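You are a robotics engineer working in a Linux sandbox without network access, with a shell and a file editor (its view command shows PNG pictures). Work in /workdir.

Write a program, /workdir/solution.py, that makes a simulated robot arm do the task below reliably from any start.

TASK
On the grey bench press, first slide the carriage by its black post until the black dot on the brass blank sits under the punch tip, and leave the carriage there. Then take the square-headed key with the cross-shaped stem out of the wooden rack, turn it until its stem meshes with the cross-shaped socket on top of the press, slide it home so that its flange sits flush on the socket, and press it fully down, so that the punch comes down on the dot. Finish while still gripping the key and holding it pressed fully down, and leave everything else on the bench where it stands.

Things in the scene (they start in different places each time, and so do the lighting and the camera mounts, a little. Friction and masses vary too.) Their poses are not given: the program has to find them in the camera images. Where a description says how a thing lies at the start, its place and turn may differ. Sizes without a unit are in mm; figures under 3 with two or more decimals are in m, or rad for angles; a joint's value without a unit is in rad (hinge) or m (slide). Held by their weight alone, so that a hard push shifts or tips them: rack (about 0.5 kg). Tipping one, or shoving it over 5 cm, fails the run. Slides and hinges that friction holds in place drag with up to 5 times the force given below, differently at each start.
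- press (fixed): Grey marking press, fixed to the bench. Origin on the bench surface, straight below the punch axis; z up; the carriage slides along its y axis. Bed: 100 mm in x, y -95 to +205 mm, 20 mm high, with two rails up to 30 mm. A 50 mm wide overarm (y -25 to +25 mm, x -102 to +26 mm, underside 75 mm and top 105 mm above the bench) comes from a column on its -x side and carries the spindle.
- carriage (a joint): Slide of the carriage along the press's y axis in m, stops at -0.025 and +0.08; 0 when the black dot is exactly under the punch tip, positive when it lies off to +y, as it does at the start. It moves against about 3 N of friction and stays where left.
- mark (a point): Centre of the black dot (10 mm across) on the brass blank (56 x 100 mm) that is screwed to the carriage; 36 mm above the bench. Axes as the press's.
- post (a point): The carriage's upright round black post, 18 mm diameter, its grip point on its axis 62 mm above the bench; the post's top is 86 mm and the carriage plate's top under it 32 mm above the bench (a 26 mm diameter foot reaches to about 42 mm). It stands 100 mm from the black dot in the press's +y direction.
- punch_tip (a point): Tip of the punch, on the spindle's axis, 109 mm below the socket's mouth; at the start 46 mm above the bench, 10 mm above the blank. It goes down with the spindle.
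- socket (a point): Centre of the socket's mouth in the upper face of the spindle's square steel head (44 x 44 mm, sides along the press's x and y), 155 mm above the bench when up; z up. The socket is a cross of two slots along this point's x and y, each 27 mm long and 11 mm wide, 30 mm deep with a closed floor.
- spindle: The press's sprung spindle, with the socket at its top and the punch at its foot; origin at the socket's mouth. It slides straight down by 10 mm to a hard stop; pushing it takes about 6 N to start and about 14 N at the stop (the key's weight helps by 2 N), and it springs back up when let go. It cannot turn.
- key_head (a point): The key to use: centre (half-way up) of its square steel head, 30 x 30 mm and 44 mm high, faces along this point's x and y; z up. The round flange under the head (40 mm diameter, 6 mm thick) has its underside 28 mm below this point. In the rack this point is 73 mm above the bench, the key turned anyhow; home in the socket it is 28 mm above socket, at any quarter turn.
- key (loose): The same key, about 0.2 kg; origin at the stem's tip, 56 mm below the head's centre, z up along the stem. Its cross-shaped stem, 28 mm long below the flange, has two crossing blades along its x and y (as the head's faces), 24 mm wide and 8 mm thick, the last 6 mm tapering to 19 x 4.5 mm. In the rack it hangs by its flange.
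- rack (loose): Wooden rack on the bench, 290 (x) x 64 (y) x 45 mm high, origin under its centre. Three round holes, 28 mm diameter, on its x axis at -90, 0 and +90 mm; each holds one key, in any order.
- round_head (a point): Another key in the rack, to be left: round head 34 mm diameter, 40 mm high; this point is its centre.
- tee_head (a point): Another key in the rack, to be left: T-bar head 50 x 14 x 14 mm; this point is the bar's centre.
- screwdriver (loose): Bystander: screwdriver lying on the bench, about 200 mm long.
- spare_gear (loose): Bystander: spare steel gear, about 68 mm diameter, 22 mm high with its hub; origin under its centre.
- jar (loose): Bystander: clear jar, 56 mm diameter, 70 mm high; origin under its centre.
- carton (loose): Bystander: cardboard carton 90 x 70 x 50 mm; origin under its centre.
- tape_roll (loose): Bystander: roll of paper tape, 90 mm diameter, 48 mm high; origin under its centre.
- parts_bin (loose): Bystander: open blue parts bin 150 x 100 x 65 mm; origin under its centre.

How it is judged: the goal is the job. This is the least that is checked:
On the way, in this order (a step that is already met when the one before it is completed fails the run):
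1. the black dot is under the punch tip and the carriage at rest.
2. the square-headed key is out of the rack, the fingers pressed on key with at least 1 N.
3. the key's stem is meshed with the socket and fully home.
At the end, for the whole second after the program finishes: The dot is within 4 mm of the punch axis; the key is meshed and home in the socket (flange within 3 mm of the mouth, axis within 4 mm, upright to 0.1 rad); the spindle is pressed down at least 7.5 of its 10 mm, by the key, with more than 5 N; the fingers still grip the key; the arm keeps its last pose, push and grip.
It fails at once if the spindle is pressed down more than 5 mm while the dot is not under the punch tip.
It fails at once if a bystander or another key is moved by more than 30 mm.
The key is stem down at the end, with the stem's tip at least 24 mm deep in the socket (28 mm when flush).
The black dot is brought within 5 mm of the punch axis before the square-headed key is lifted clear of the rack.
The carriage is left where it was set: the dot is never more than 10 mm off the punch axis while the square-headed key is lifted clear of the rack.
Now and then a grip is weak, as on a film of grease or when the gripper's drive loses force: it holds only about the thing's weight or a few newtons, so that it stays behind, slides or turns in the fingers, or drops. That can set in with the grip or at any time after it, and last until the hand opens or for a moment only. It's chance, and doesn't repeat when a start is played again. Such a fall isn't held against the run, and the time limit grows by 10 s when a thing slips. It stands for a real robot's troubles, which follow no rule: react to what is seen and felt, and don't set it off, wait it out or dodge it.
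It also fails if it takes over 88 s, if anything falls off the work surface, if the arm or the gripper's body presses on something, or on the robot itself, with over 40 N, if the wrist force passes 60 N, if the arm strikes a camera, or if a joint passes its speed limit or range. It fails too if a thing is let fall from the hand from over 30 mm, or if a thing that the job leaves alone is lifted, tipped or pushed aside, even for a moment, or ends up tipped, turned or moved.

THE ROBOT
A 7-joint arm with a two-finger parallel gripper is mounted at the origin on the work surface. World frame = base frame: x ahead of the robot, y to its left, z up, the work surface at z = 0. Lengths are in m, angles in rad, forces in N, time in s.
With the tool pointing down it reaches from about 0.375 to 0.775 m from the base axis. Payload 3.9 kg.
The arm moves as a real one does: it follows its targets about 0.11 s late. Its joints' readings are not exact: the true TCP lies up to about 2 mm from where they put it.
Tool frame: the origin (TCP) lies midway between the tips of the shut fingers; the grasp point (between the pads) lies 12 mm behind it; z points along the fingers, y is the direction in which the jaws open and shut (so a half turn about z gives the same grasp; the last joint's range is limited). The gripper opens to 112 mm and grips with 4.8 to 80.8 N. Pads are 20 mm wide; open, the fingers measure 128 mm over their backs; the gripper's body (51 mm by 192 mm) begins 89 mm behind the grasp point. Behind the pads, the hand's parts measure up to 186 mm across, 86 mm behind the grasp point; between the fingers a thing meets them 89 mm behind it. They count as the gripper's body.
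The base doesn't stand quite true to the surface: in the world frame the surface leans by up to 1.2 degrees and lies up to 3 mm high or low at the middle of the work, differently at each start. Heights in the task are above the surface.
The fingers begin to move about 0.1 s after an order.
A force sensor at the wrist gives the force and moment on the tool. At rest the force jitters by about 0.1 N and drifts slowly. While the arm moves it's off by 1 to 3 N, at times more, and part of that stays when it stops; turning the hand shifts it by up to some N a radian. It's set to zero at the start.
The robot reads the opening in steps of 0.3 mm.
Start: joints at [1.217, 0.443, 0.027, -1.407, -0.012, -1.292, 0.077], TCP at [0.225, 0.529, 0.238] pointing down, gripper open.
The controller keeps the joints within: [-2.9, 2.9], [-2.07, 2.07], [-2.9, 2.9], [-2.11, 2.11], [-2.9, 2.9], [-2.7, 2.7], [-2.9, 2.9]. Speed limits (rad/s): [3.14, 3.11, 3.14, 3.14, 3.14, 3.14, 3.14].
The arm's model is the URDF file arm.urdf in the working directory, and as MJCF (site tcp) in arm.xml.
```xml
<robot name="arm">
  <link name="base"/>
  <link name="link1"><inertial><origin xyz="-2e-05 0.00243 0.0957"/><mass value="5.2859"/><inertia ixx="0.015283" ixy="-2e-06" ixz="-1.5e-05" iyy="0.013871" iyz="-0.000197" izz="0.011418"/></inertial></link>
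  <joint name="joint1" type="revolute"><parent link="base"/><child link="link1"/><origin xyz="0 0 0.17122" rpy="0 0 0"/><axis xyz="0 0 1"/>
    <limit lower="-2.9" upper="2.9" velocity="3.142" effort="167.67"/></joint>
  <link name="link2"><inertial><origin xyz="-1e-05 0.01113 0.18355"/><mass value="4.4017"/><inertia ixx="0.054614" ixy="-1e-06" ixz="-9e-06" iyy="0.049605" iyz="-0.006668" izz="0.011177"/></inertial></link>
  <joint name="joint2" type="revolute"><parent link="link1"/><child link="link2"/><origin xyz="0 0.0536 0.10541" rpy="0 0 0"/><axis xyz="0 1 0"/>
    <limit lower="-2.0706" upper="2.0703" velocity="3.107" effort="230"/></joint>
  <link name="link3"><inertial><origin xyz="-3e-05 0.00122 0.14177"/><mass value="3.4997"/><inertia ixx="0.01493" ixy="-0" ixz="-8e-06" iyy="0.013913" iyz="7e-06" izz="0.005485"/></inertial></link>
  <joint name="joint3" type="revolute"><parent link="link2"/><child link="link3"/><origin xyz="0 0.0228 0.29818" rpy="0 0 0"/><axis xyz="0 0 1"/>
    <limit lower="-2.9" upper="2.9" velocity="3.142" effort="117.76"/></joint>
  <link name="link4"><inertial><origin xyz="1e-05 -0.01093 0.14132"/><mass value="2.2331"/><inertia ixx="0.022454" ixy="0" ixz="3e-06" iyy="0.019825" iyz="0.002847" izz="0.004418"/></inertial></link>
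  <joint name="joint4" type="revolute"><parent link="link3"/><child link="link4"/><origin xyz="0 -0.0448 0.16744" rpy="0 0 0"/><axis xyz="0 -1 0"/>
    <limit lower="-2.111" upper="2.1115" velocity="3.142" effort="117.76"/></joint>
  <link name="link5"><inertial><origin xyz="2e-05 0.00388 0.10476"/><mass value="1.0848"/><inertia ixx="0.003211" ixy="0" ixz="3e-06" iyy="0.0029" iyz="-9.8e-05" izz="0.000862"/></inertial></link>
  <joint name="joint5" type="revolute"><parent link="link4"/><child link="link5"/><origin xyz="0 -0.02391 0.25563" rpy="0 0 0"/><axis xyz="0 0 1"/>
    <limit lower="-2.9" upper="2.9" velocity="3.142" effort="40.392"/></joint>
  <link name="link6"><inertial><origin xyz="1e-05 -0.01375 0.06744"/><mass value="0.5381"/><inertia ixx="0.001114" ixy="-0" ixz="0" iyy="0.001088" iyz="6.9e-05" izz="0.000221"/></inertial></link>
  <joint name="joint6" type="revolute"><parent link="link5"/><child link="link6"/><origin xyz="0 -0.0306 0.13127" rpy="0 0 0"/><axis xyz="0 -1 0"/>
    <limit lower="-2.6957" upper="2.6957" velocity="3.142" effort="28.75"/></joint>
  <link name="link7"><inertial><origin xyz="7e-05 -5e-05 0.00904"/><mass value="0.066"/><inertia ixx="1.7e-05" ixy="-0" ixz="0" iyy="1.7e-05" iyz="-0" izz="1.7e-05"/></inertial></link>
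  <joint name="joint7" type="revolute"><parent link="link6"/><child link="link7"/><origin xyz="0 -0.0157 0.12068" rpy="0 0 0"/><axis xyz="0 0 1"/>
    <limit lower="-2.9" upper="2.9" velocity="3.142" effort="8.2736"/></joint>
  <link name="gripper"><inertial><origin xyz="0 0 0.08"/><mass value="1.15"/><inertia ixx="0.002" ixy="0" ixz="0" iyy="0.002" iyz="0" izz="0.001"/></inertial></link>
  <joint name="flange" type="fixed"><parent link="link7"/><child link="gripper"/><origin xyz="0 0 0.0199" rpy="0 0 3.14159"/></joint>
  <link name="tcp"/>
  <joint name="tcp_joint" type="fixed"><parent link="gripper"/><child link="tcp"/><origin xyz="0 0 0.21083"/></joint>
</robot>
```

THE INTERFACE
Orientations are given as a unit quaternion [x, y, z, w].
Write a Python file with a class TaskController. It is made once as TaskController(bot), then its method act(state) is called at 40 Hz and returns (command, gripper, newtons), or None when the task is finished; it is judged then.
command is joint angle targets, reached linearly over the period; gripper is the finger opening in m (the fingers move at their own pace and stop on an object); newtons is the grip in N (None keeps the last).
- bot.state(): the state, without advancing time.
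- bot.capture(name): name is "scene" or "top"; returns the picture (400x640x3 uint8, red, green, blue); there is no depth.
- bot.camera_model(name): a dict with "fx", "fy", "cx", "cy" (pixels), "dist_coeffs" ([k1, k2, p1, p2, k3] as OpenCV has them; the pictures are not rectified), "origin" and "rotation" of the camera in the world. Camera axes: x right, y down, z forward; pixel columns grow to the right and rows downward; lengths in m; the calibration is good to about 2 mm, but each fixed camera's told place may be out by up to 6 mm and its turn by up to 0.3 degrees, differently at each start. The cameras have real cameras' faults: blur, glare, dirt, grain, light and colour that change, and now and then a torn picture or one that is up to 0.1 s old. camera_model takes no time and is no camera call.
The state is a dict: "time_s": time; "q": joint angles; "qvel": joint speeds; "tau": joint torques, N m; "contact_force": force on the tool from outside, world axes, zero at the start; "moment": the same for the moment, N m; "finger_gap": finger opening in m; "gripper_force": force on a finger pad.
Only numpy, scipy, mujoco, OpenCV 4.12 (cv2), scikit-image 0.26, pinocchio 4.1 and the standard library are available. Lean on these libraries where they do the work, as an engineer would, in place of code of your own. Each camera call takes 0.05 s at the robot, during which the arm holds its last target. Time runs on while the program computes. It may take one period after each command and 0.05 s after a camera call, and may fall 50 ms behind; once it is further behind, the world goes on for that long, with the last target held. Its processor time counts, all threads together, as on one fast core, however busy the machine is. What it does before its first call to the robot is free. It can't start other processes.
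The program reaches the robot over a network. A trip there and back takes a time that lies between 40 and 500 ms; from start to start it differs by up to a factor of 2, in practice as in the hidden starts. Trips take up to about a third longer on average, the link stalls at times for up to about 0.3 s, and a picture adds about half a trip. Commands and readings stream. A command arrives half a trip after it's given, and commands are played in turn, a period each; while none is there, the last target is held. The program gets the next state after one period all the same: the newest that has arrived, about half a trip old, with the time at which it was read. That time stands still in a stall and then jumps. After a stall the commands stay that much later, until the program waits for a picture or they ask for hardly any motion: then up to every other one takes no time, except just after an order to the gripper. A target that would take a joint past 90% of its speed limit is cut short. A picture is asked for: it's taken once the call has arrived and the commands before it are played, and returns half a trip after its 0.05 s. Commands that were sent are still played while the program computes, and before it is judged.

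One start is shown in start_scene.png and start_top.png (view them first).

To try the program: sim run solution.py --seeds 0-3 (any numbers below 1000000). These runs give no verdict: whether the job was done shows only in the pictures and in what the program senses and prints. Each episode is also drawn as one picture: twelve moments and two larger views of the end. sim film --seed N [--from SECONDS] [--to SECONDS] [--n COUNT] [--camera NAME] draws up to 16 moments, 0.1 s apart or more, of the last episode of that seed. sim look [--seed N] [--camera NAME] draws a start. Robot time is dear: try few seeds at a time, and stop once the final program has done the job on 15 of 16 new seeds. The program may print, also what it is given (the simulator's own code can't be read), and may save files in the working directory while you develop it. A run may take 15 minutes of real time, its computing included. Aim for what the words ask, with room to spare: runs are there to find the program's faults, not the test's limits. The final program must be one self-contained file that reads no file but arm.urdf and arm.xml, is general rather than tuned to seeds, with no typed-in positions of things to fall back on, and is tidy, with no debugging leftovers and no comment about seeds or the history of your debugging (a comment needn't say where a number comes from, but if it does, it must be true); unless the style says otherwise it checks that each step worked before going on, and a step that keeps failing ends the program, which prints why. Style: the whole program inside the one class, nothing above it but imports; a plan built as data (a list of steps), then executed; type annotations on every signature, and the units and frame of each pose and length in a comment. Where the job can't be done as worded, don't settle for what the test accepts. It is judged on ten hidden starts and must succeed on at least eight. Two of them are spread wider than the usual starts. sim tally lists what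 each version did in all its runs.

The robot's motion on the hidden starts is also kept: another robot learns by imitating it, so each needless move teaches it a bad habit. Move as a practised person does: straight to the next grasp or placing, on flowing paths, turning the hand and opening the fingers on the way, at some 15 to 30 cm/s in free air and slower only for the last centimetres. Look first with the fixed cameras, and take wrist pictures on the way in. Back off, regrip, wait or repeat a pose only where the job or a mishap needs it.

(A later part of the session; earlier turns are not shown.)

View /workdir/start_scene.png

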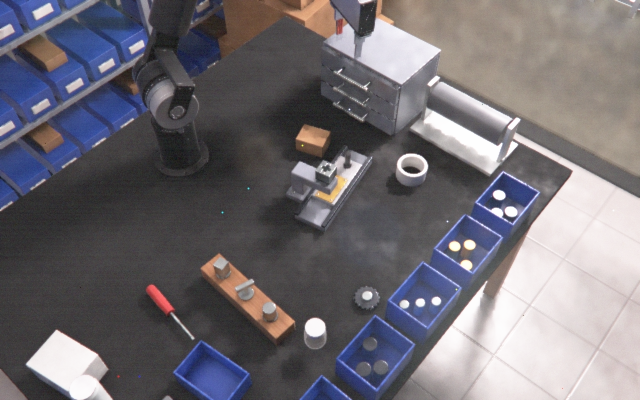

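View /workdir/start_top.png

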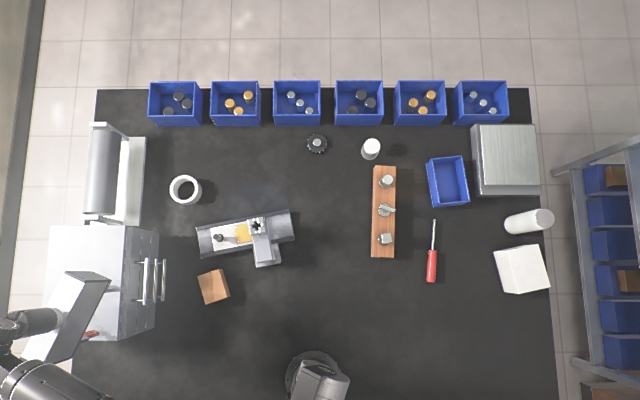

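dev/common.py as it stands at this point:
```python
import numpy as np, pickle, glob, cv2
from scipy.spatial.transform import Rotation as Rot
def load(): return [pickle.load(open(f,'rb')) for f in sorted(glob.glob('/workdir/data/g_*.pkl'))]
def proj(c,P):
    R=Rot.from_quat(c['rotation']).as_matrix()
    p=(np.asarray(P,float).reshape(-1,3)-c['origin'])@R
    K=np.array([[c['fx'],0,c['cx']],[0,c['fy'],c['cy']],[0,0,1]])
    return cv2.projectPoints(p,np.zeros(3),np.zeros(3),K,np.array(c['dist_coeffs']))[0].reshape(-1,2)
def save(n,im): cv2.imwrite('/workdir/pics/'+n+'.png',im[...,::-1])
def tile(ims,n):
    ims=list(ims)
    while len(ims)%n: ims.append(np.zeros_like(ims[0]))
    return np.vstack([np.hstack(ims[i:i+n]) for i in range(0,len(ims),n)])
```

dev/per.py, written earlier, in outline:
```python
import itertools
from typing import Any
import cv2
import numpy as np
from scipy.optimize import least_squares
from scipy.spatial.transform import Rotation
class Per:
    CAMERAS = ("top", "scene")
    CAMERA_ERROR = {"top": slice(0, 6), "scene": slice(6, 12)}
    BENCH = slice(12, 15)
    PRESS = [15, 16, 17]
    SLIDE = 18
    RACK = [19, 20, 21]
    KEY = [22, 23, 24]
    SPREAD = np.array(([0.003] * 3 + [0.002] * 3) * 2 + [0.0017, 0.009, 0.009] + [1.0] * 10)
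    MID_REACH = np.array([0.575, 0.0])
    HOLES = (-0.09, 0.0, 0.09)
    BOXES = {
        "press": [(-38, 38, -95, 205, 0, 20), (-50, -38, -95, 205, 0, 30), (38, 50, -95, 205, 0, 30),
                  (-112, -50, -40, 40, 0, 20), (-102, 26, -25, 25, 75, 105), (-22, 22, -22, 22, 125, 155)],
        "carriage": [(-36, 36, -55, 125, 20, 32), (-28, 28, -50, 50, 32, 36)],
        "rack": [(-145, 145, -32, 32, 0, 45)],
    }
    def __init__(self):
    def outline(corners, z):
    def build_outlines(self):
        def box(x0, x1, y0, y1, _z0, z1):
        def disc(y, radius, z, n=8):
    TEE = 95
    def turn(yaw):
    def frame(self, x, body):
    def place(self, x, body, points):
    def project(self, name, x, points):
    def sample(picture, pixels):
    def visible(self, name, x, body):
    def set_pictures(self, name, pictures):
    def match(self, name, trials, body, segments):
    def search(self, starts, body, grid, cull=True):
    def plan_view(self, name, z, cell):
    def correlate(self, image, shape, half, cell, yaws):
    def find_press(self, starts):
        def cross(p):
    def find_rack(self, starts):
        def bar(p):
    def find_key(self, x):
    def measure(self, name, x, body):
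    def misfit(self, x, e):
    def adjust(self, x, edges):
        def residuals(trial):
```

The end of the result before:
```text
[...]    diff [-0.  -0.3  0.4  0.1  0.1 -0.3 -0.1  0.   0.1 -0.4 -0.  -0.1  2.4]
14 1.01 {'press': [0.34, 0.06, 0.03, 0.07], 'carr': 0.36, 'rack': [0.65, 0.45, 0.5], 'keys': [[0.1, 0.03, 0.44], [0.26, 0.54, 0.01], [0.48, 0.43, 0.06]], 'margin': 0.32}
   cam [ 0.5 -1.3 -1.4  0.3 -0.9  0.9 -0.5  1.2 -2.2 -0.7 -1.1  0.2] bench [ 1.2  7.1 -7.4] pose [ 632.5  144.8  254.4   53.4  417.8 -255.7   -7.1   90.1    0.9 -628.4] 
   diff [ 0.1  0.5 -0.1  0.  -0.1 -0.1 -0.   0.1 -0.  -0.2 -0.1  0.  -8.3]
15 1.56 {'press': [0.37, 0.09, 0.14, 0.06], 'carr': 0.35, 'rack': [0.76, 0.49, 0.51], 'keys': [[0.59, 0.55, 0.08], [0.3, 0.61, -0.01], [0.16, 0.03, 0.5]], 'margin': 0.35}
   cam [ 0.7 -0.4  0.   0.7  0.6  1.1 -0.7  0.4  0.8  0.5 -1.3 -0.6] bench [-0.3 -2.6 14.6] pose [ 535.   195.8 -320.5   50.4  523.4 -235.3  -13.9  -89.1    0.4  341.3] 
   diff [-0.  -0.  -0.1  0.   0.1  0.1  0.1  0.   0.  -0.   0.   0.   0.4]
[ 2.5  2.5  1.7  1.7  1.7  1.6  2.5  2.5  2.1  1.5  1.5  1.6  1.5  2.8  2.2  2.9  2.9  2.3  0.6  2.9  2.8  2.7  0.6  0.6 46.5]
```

View /workdir/pics/f2.png

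```bash
cd /workdir/dev; cat > t2.py <<'E'
from common import *
from per import Per
from collections import defaultdict
R=pickle.load(open('/workdir/data/fits.pk','rb'));P=Per();A=defaultdict(list)
for cam,x,edges in R:
    P.cameras=cam
    for e in edges:
        r=-P.misfit(x,e)*e['sigma']
        for s,ri,n in zip(e['seg'],r,e['normal']):
            d=s[1]-s[0]
            if abs(d[0])<1e-6: ax=0
            elif abs(d[1])<1e-6: ax=1
            else: continue
            m=s.mean(0);u=P.project(e['name'],x,P.place(x,e['body'],np.array([m,m+np.eye(3)[ax]*.001])))
            A[e['body'],'xy'[ax],round(m[ax]*1e3,1),round(m[2]*1e3),e['name']].append(ri/((u[1]-u[0])@n))
for k in sorted(A): print(k,len(A[k]),'%.2f sd %.2f'%(np.median(A[k]),np.std(A[k])))
E
python t2.py
```

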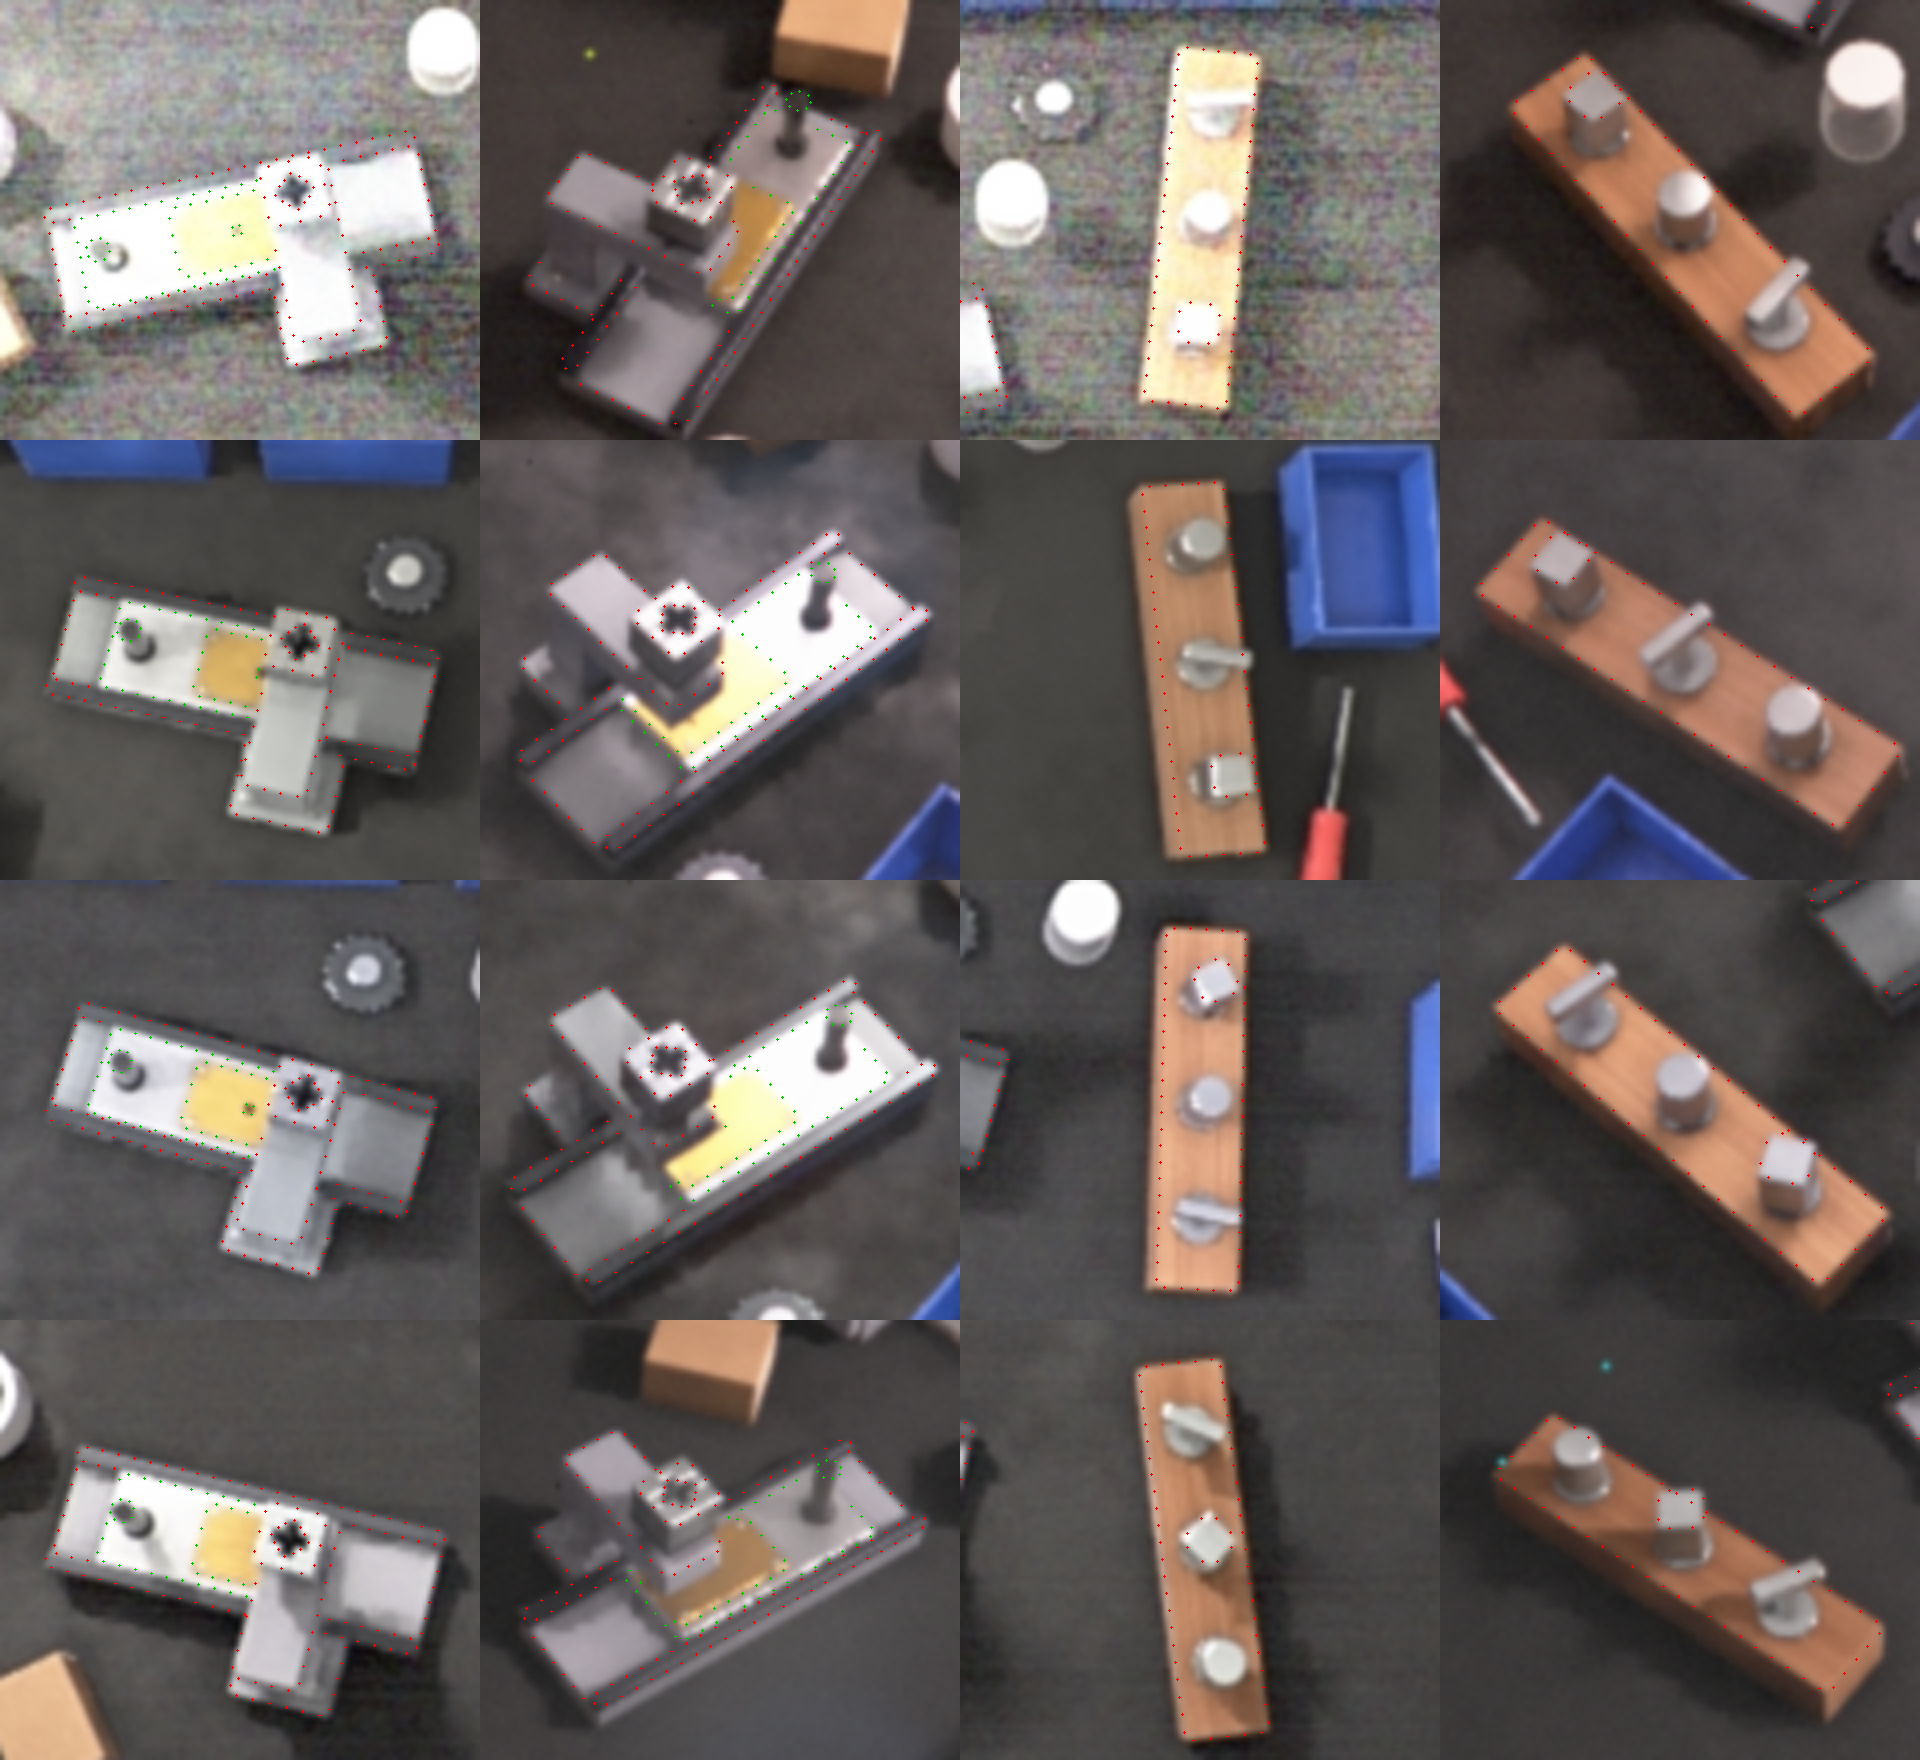

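```text
('carriage', 'x', np.float64(-36.0), 32, 'scene') 181 -2.23 sd 1.24
('carriage', 'x', np.float64(-36.0), 32, 'top') 340 -1.33 sd 0.63
('carriage', 'x', np.float64(-28.0), 36, 'scene') 10 -0.63 sd 1.78
('carriage', 'x', np.float64(-28.0), 36, 'top') 100 -1.13 sd 0.68
('carriage', 'x', np.float64(28.0), 36, 'scene') 245 1.34 sd 1.11
('carriage', 'x', np.float64(28.0), 36, 'top') 44 0.53 sd 0.55
('carriage', 'x', np.float64(36.0), 32, 'scene') 448 1.24 sd 0.59
('carriage', 'x', np.float64(36.0), 32, 'top') 328 1.78 sd 0.52
('carriage', 'y', np.float64(-55.0), 32, 'scene') 47 3.29 sd 2.45
('carriage', 'y', np.float64(-55.0), 32, 'top') 14 2.67 sd 0.75
('carriage', 'y', np.float64(-50.0), 36, 'scene') 68 -0.44 sd 0.92
('carriage', 'y', np.float64(50.0), 36, 'scene') 107 0.02 sd 1.71
('carriage', 'y', np.float64(50.0), 36, 'top') 117 -0.03 sd 1.61
('carriage', 'y', np.float64(125.0), 32, 'scene') 80 0.78 sd 1.50
('carriage', 'y', np.float64(125.0), 32, 'top') 138 0.29 sd 0.85
('press', 'x', np.float64(-112.0), 20, 'scene') 46 -0.02 sd 0.82
('press', 'x', np.float64(-112.0), 20, 'top') 192 -0.36 sd 0.47
('press', 'x', np.float64(-102.0), 105, 'scene') 128 1.32 sd 0.64
('press', 'x', np.float64(-102.0), 105, 'top') 123 1.86 sd 1.12
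('press', 'x', np.float64(-50.0), 30, 'scene') 389 0.30 sd 1.51
('press', 'x', np.float64(-50.0), 30, 'top') 542 -0.20 sd 1.40
('press', 'x', np.float64(-38.0), 30, 'scene') 105 2.38 sd 2.66
('press', 'x', np.float64(-38.0), 30, 'top') 493 1.28 sd 1.23
('press', 'x', np.float64(-22.0), 155, 'scene') 94 -0.60 sd 1.14
('press', 'x', np.float64(-22.0), 155, 'top') 96 -0.19 sd 0.62
('press', 'x', np.float64(-13.5), 155, 'scene') 32 1.00 sd 0.55
('press', 'x', np.float64(-13.5), 155, 'top') 32 0.86 sd 0.73
('press', 'x', np.float64(-5.5), 155, 'scene') 64 0.22 sd 0.45
('press', 'x', np.float64(-5.5), 155, 'top') 64 0.01 sd 0.62
('press', 'x', np.float64(5.5), 155, 'scene') 64 -0.26 sd 0.88
('press', 'x', np.float64(5.5), 155, 'top') 64 -0.79 sd 0.57
('press', 'x', np.float64(13.5), 155, 'scene') 32 -1.12 sd 0.48
('press', 'x', np.float64(13.5), 155, 'top') 32 -1.25 sd 0.93
('press', 'x', np.float64(22.0), 155, 'scene') 96 0.43 sd 0.50
('press', 'x', np.float64(22.0), 155, 'top') 96 0.39 sd 0.64
('press', 'x', np.float64(26.0), 105, 'scene') 85 0.75 sd 1.44
('press', 'x', np.float64(38.0), 30, 'scene') 394 -1.42 sd 1.42
('press', 'x', np.float64(38.0), 30, 'top') 211 -2.71 sd 1.88
('press', 'x', np.float64(50.0), 30, 'scene') 675 -0.75 sd 1.38
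('press', 'x', np.float64(50.0), 30, 'top') 626 -0.47 sd 1.04
('press', 'y', np.float64(-95.0), 20, 'scene') 190 -0.36 sd 0.89
('press', 'y', np.float64(-95.0), 20, 'top') 192 -0.19 sd 0.55
('press', 'y', np.float64(-95.0), 30, 'scene') 60 1.19 sd 1.30
('press', 'y', np.float64(-95.0), 30, 'top') 64 -0.18 sd 1.26
('press', 'y', np.float64(-40.0), 20, 'scene') 136 -0.88 sd 1.04
('press', 'y', np.float64(-40.0), 20, 'top') 160 -0.81 sd 0.61
('press', 'y', np.float64(-25.0), 105, 'scene') 286 0.72 sd 1.05
('press', 'y', np.float64(-25.0), 105, 'top') 281 1.08 sd 1.92
('press', 'y', np.float64(-22.0), 155, 'scene') 96 -0.49 sd 0.44
('press', 'y', np.float64(-22.0), 155, 'top') 96 -0.39 sd 0.89
('press', 'y', np.float64(-13.5), 155, 'scene') 32 1.26 sd 0.43
('press', 'y', np.float64(-13.5), 155, 'top') 32 1.16 sd 0.76
('press', 'y', np.float64(-5.5), 155, 'scene') 64 0.35 sd 0.70
('press', 'y', np.float64(-5.5), 155, 'top') 64 0.73 sd 0.47
('press', 'y', np.float64(5.5), 155, 'scene') 64 -0.43 sd 0.54
('press', 'y', np.float64(5.5), 155, 'top') 64 -1.20 sd 0.58
('press', 'y', np.float64(13.5), 155, 'scene') 32 -1.19 sd 0.37
('press', 'y', np.float64(13.5), 155, 'top') 32 -0.88 sd 0.81
('press', 'y', np.float64(22.0), 155, 'scene') 96 0.87 sd 0.57
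('press', 'y', np.float64(22.0), 155, 'top') 86 0.90 sd 0.80
('press', 'y', np.float64(25.0), 105, 'scene') 162 -0.99 sd 0.92
('press', 'y', np.float64(25.0), 105, 'top') 171 0.32 sd 1.09
('press', 'y', np.float64(40.0), 20, 'top') 114 0.10 sd 0.58
('press', 'y', np.float64(205.0), 20, 'scene') 152 0.26 sd 0.58
('press', 'y', np.float64(205.0), 20, 'top') 190 0.11 sd 0.47
('press', 'y', np.float64(205.0), 30, 'scene') 63 0.44 sd 0.98
('press', 'y', np.float64(205.0), 30, 'top') 64 -0.11 sd 1.05
('rack', 'x', np.float64(-145.0), 45, 'scene') 160 0.06 sd 0.50
('rack', 'x', np.float64(-145.0), 45, 'top') 160 -0.06 sd 0.57
('rack', 'x', np.float64(145.0), 45, 'scene') 156 -0.13 sd 0.59
('rack', 'x', np.float64(145.0), 45, 'top') 160 0.24 sd 0.31
('rack', 'y', np.float64(-32.0), 45, 'scene') 704 -0.52 sd 0.28
('rack', 'y', np.float64(-32.0), 45, 'top') 699 -0.39 sd 0.66
('rack', 'y', np.float64(32.0), 45, 'scene') 672 0.63 sd 0.72
('rack', 'y', np.float64(32.0), 45, 'top') 286 3.54 sd 1.06
('square', 'x', np.float64(-15.0), 95, 'scene') 64 0.57 sd 0.45
('square', 'x', np.float64(-15.0), 95, 'top') 64 0.22 sd 0.65
('square', 'x', np.float64(15.0), 95, 'scene') 64 -0.27 sd 0.45
('square', 'x', np.float64(15.0), 95, 'top') 64 -1.05 sd 1.13
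('square', 'y', np.float64(-15.0), 95, 'scene') 64 -0.04 sd 0.28
('square', 'y', np.float64(-15.0), 95, 'top') 64 -0.11 sd 1.08
('square', 'y', np.float64(15.0), 95, 'scene') 63 -0.16 sd 0.76
('square', 'y', np.float64(15.0), 95, 'top') 62 0.20 sd 1.15
```

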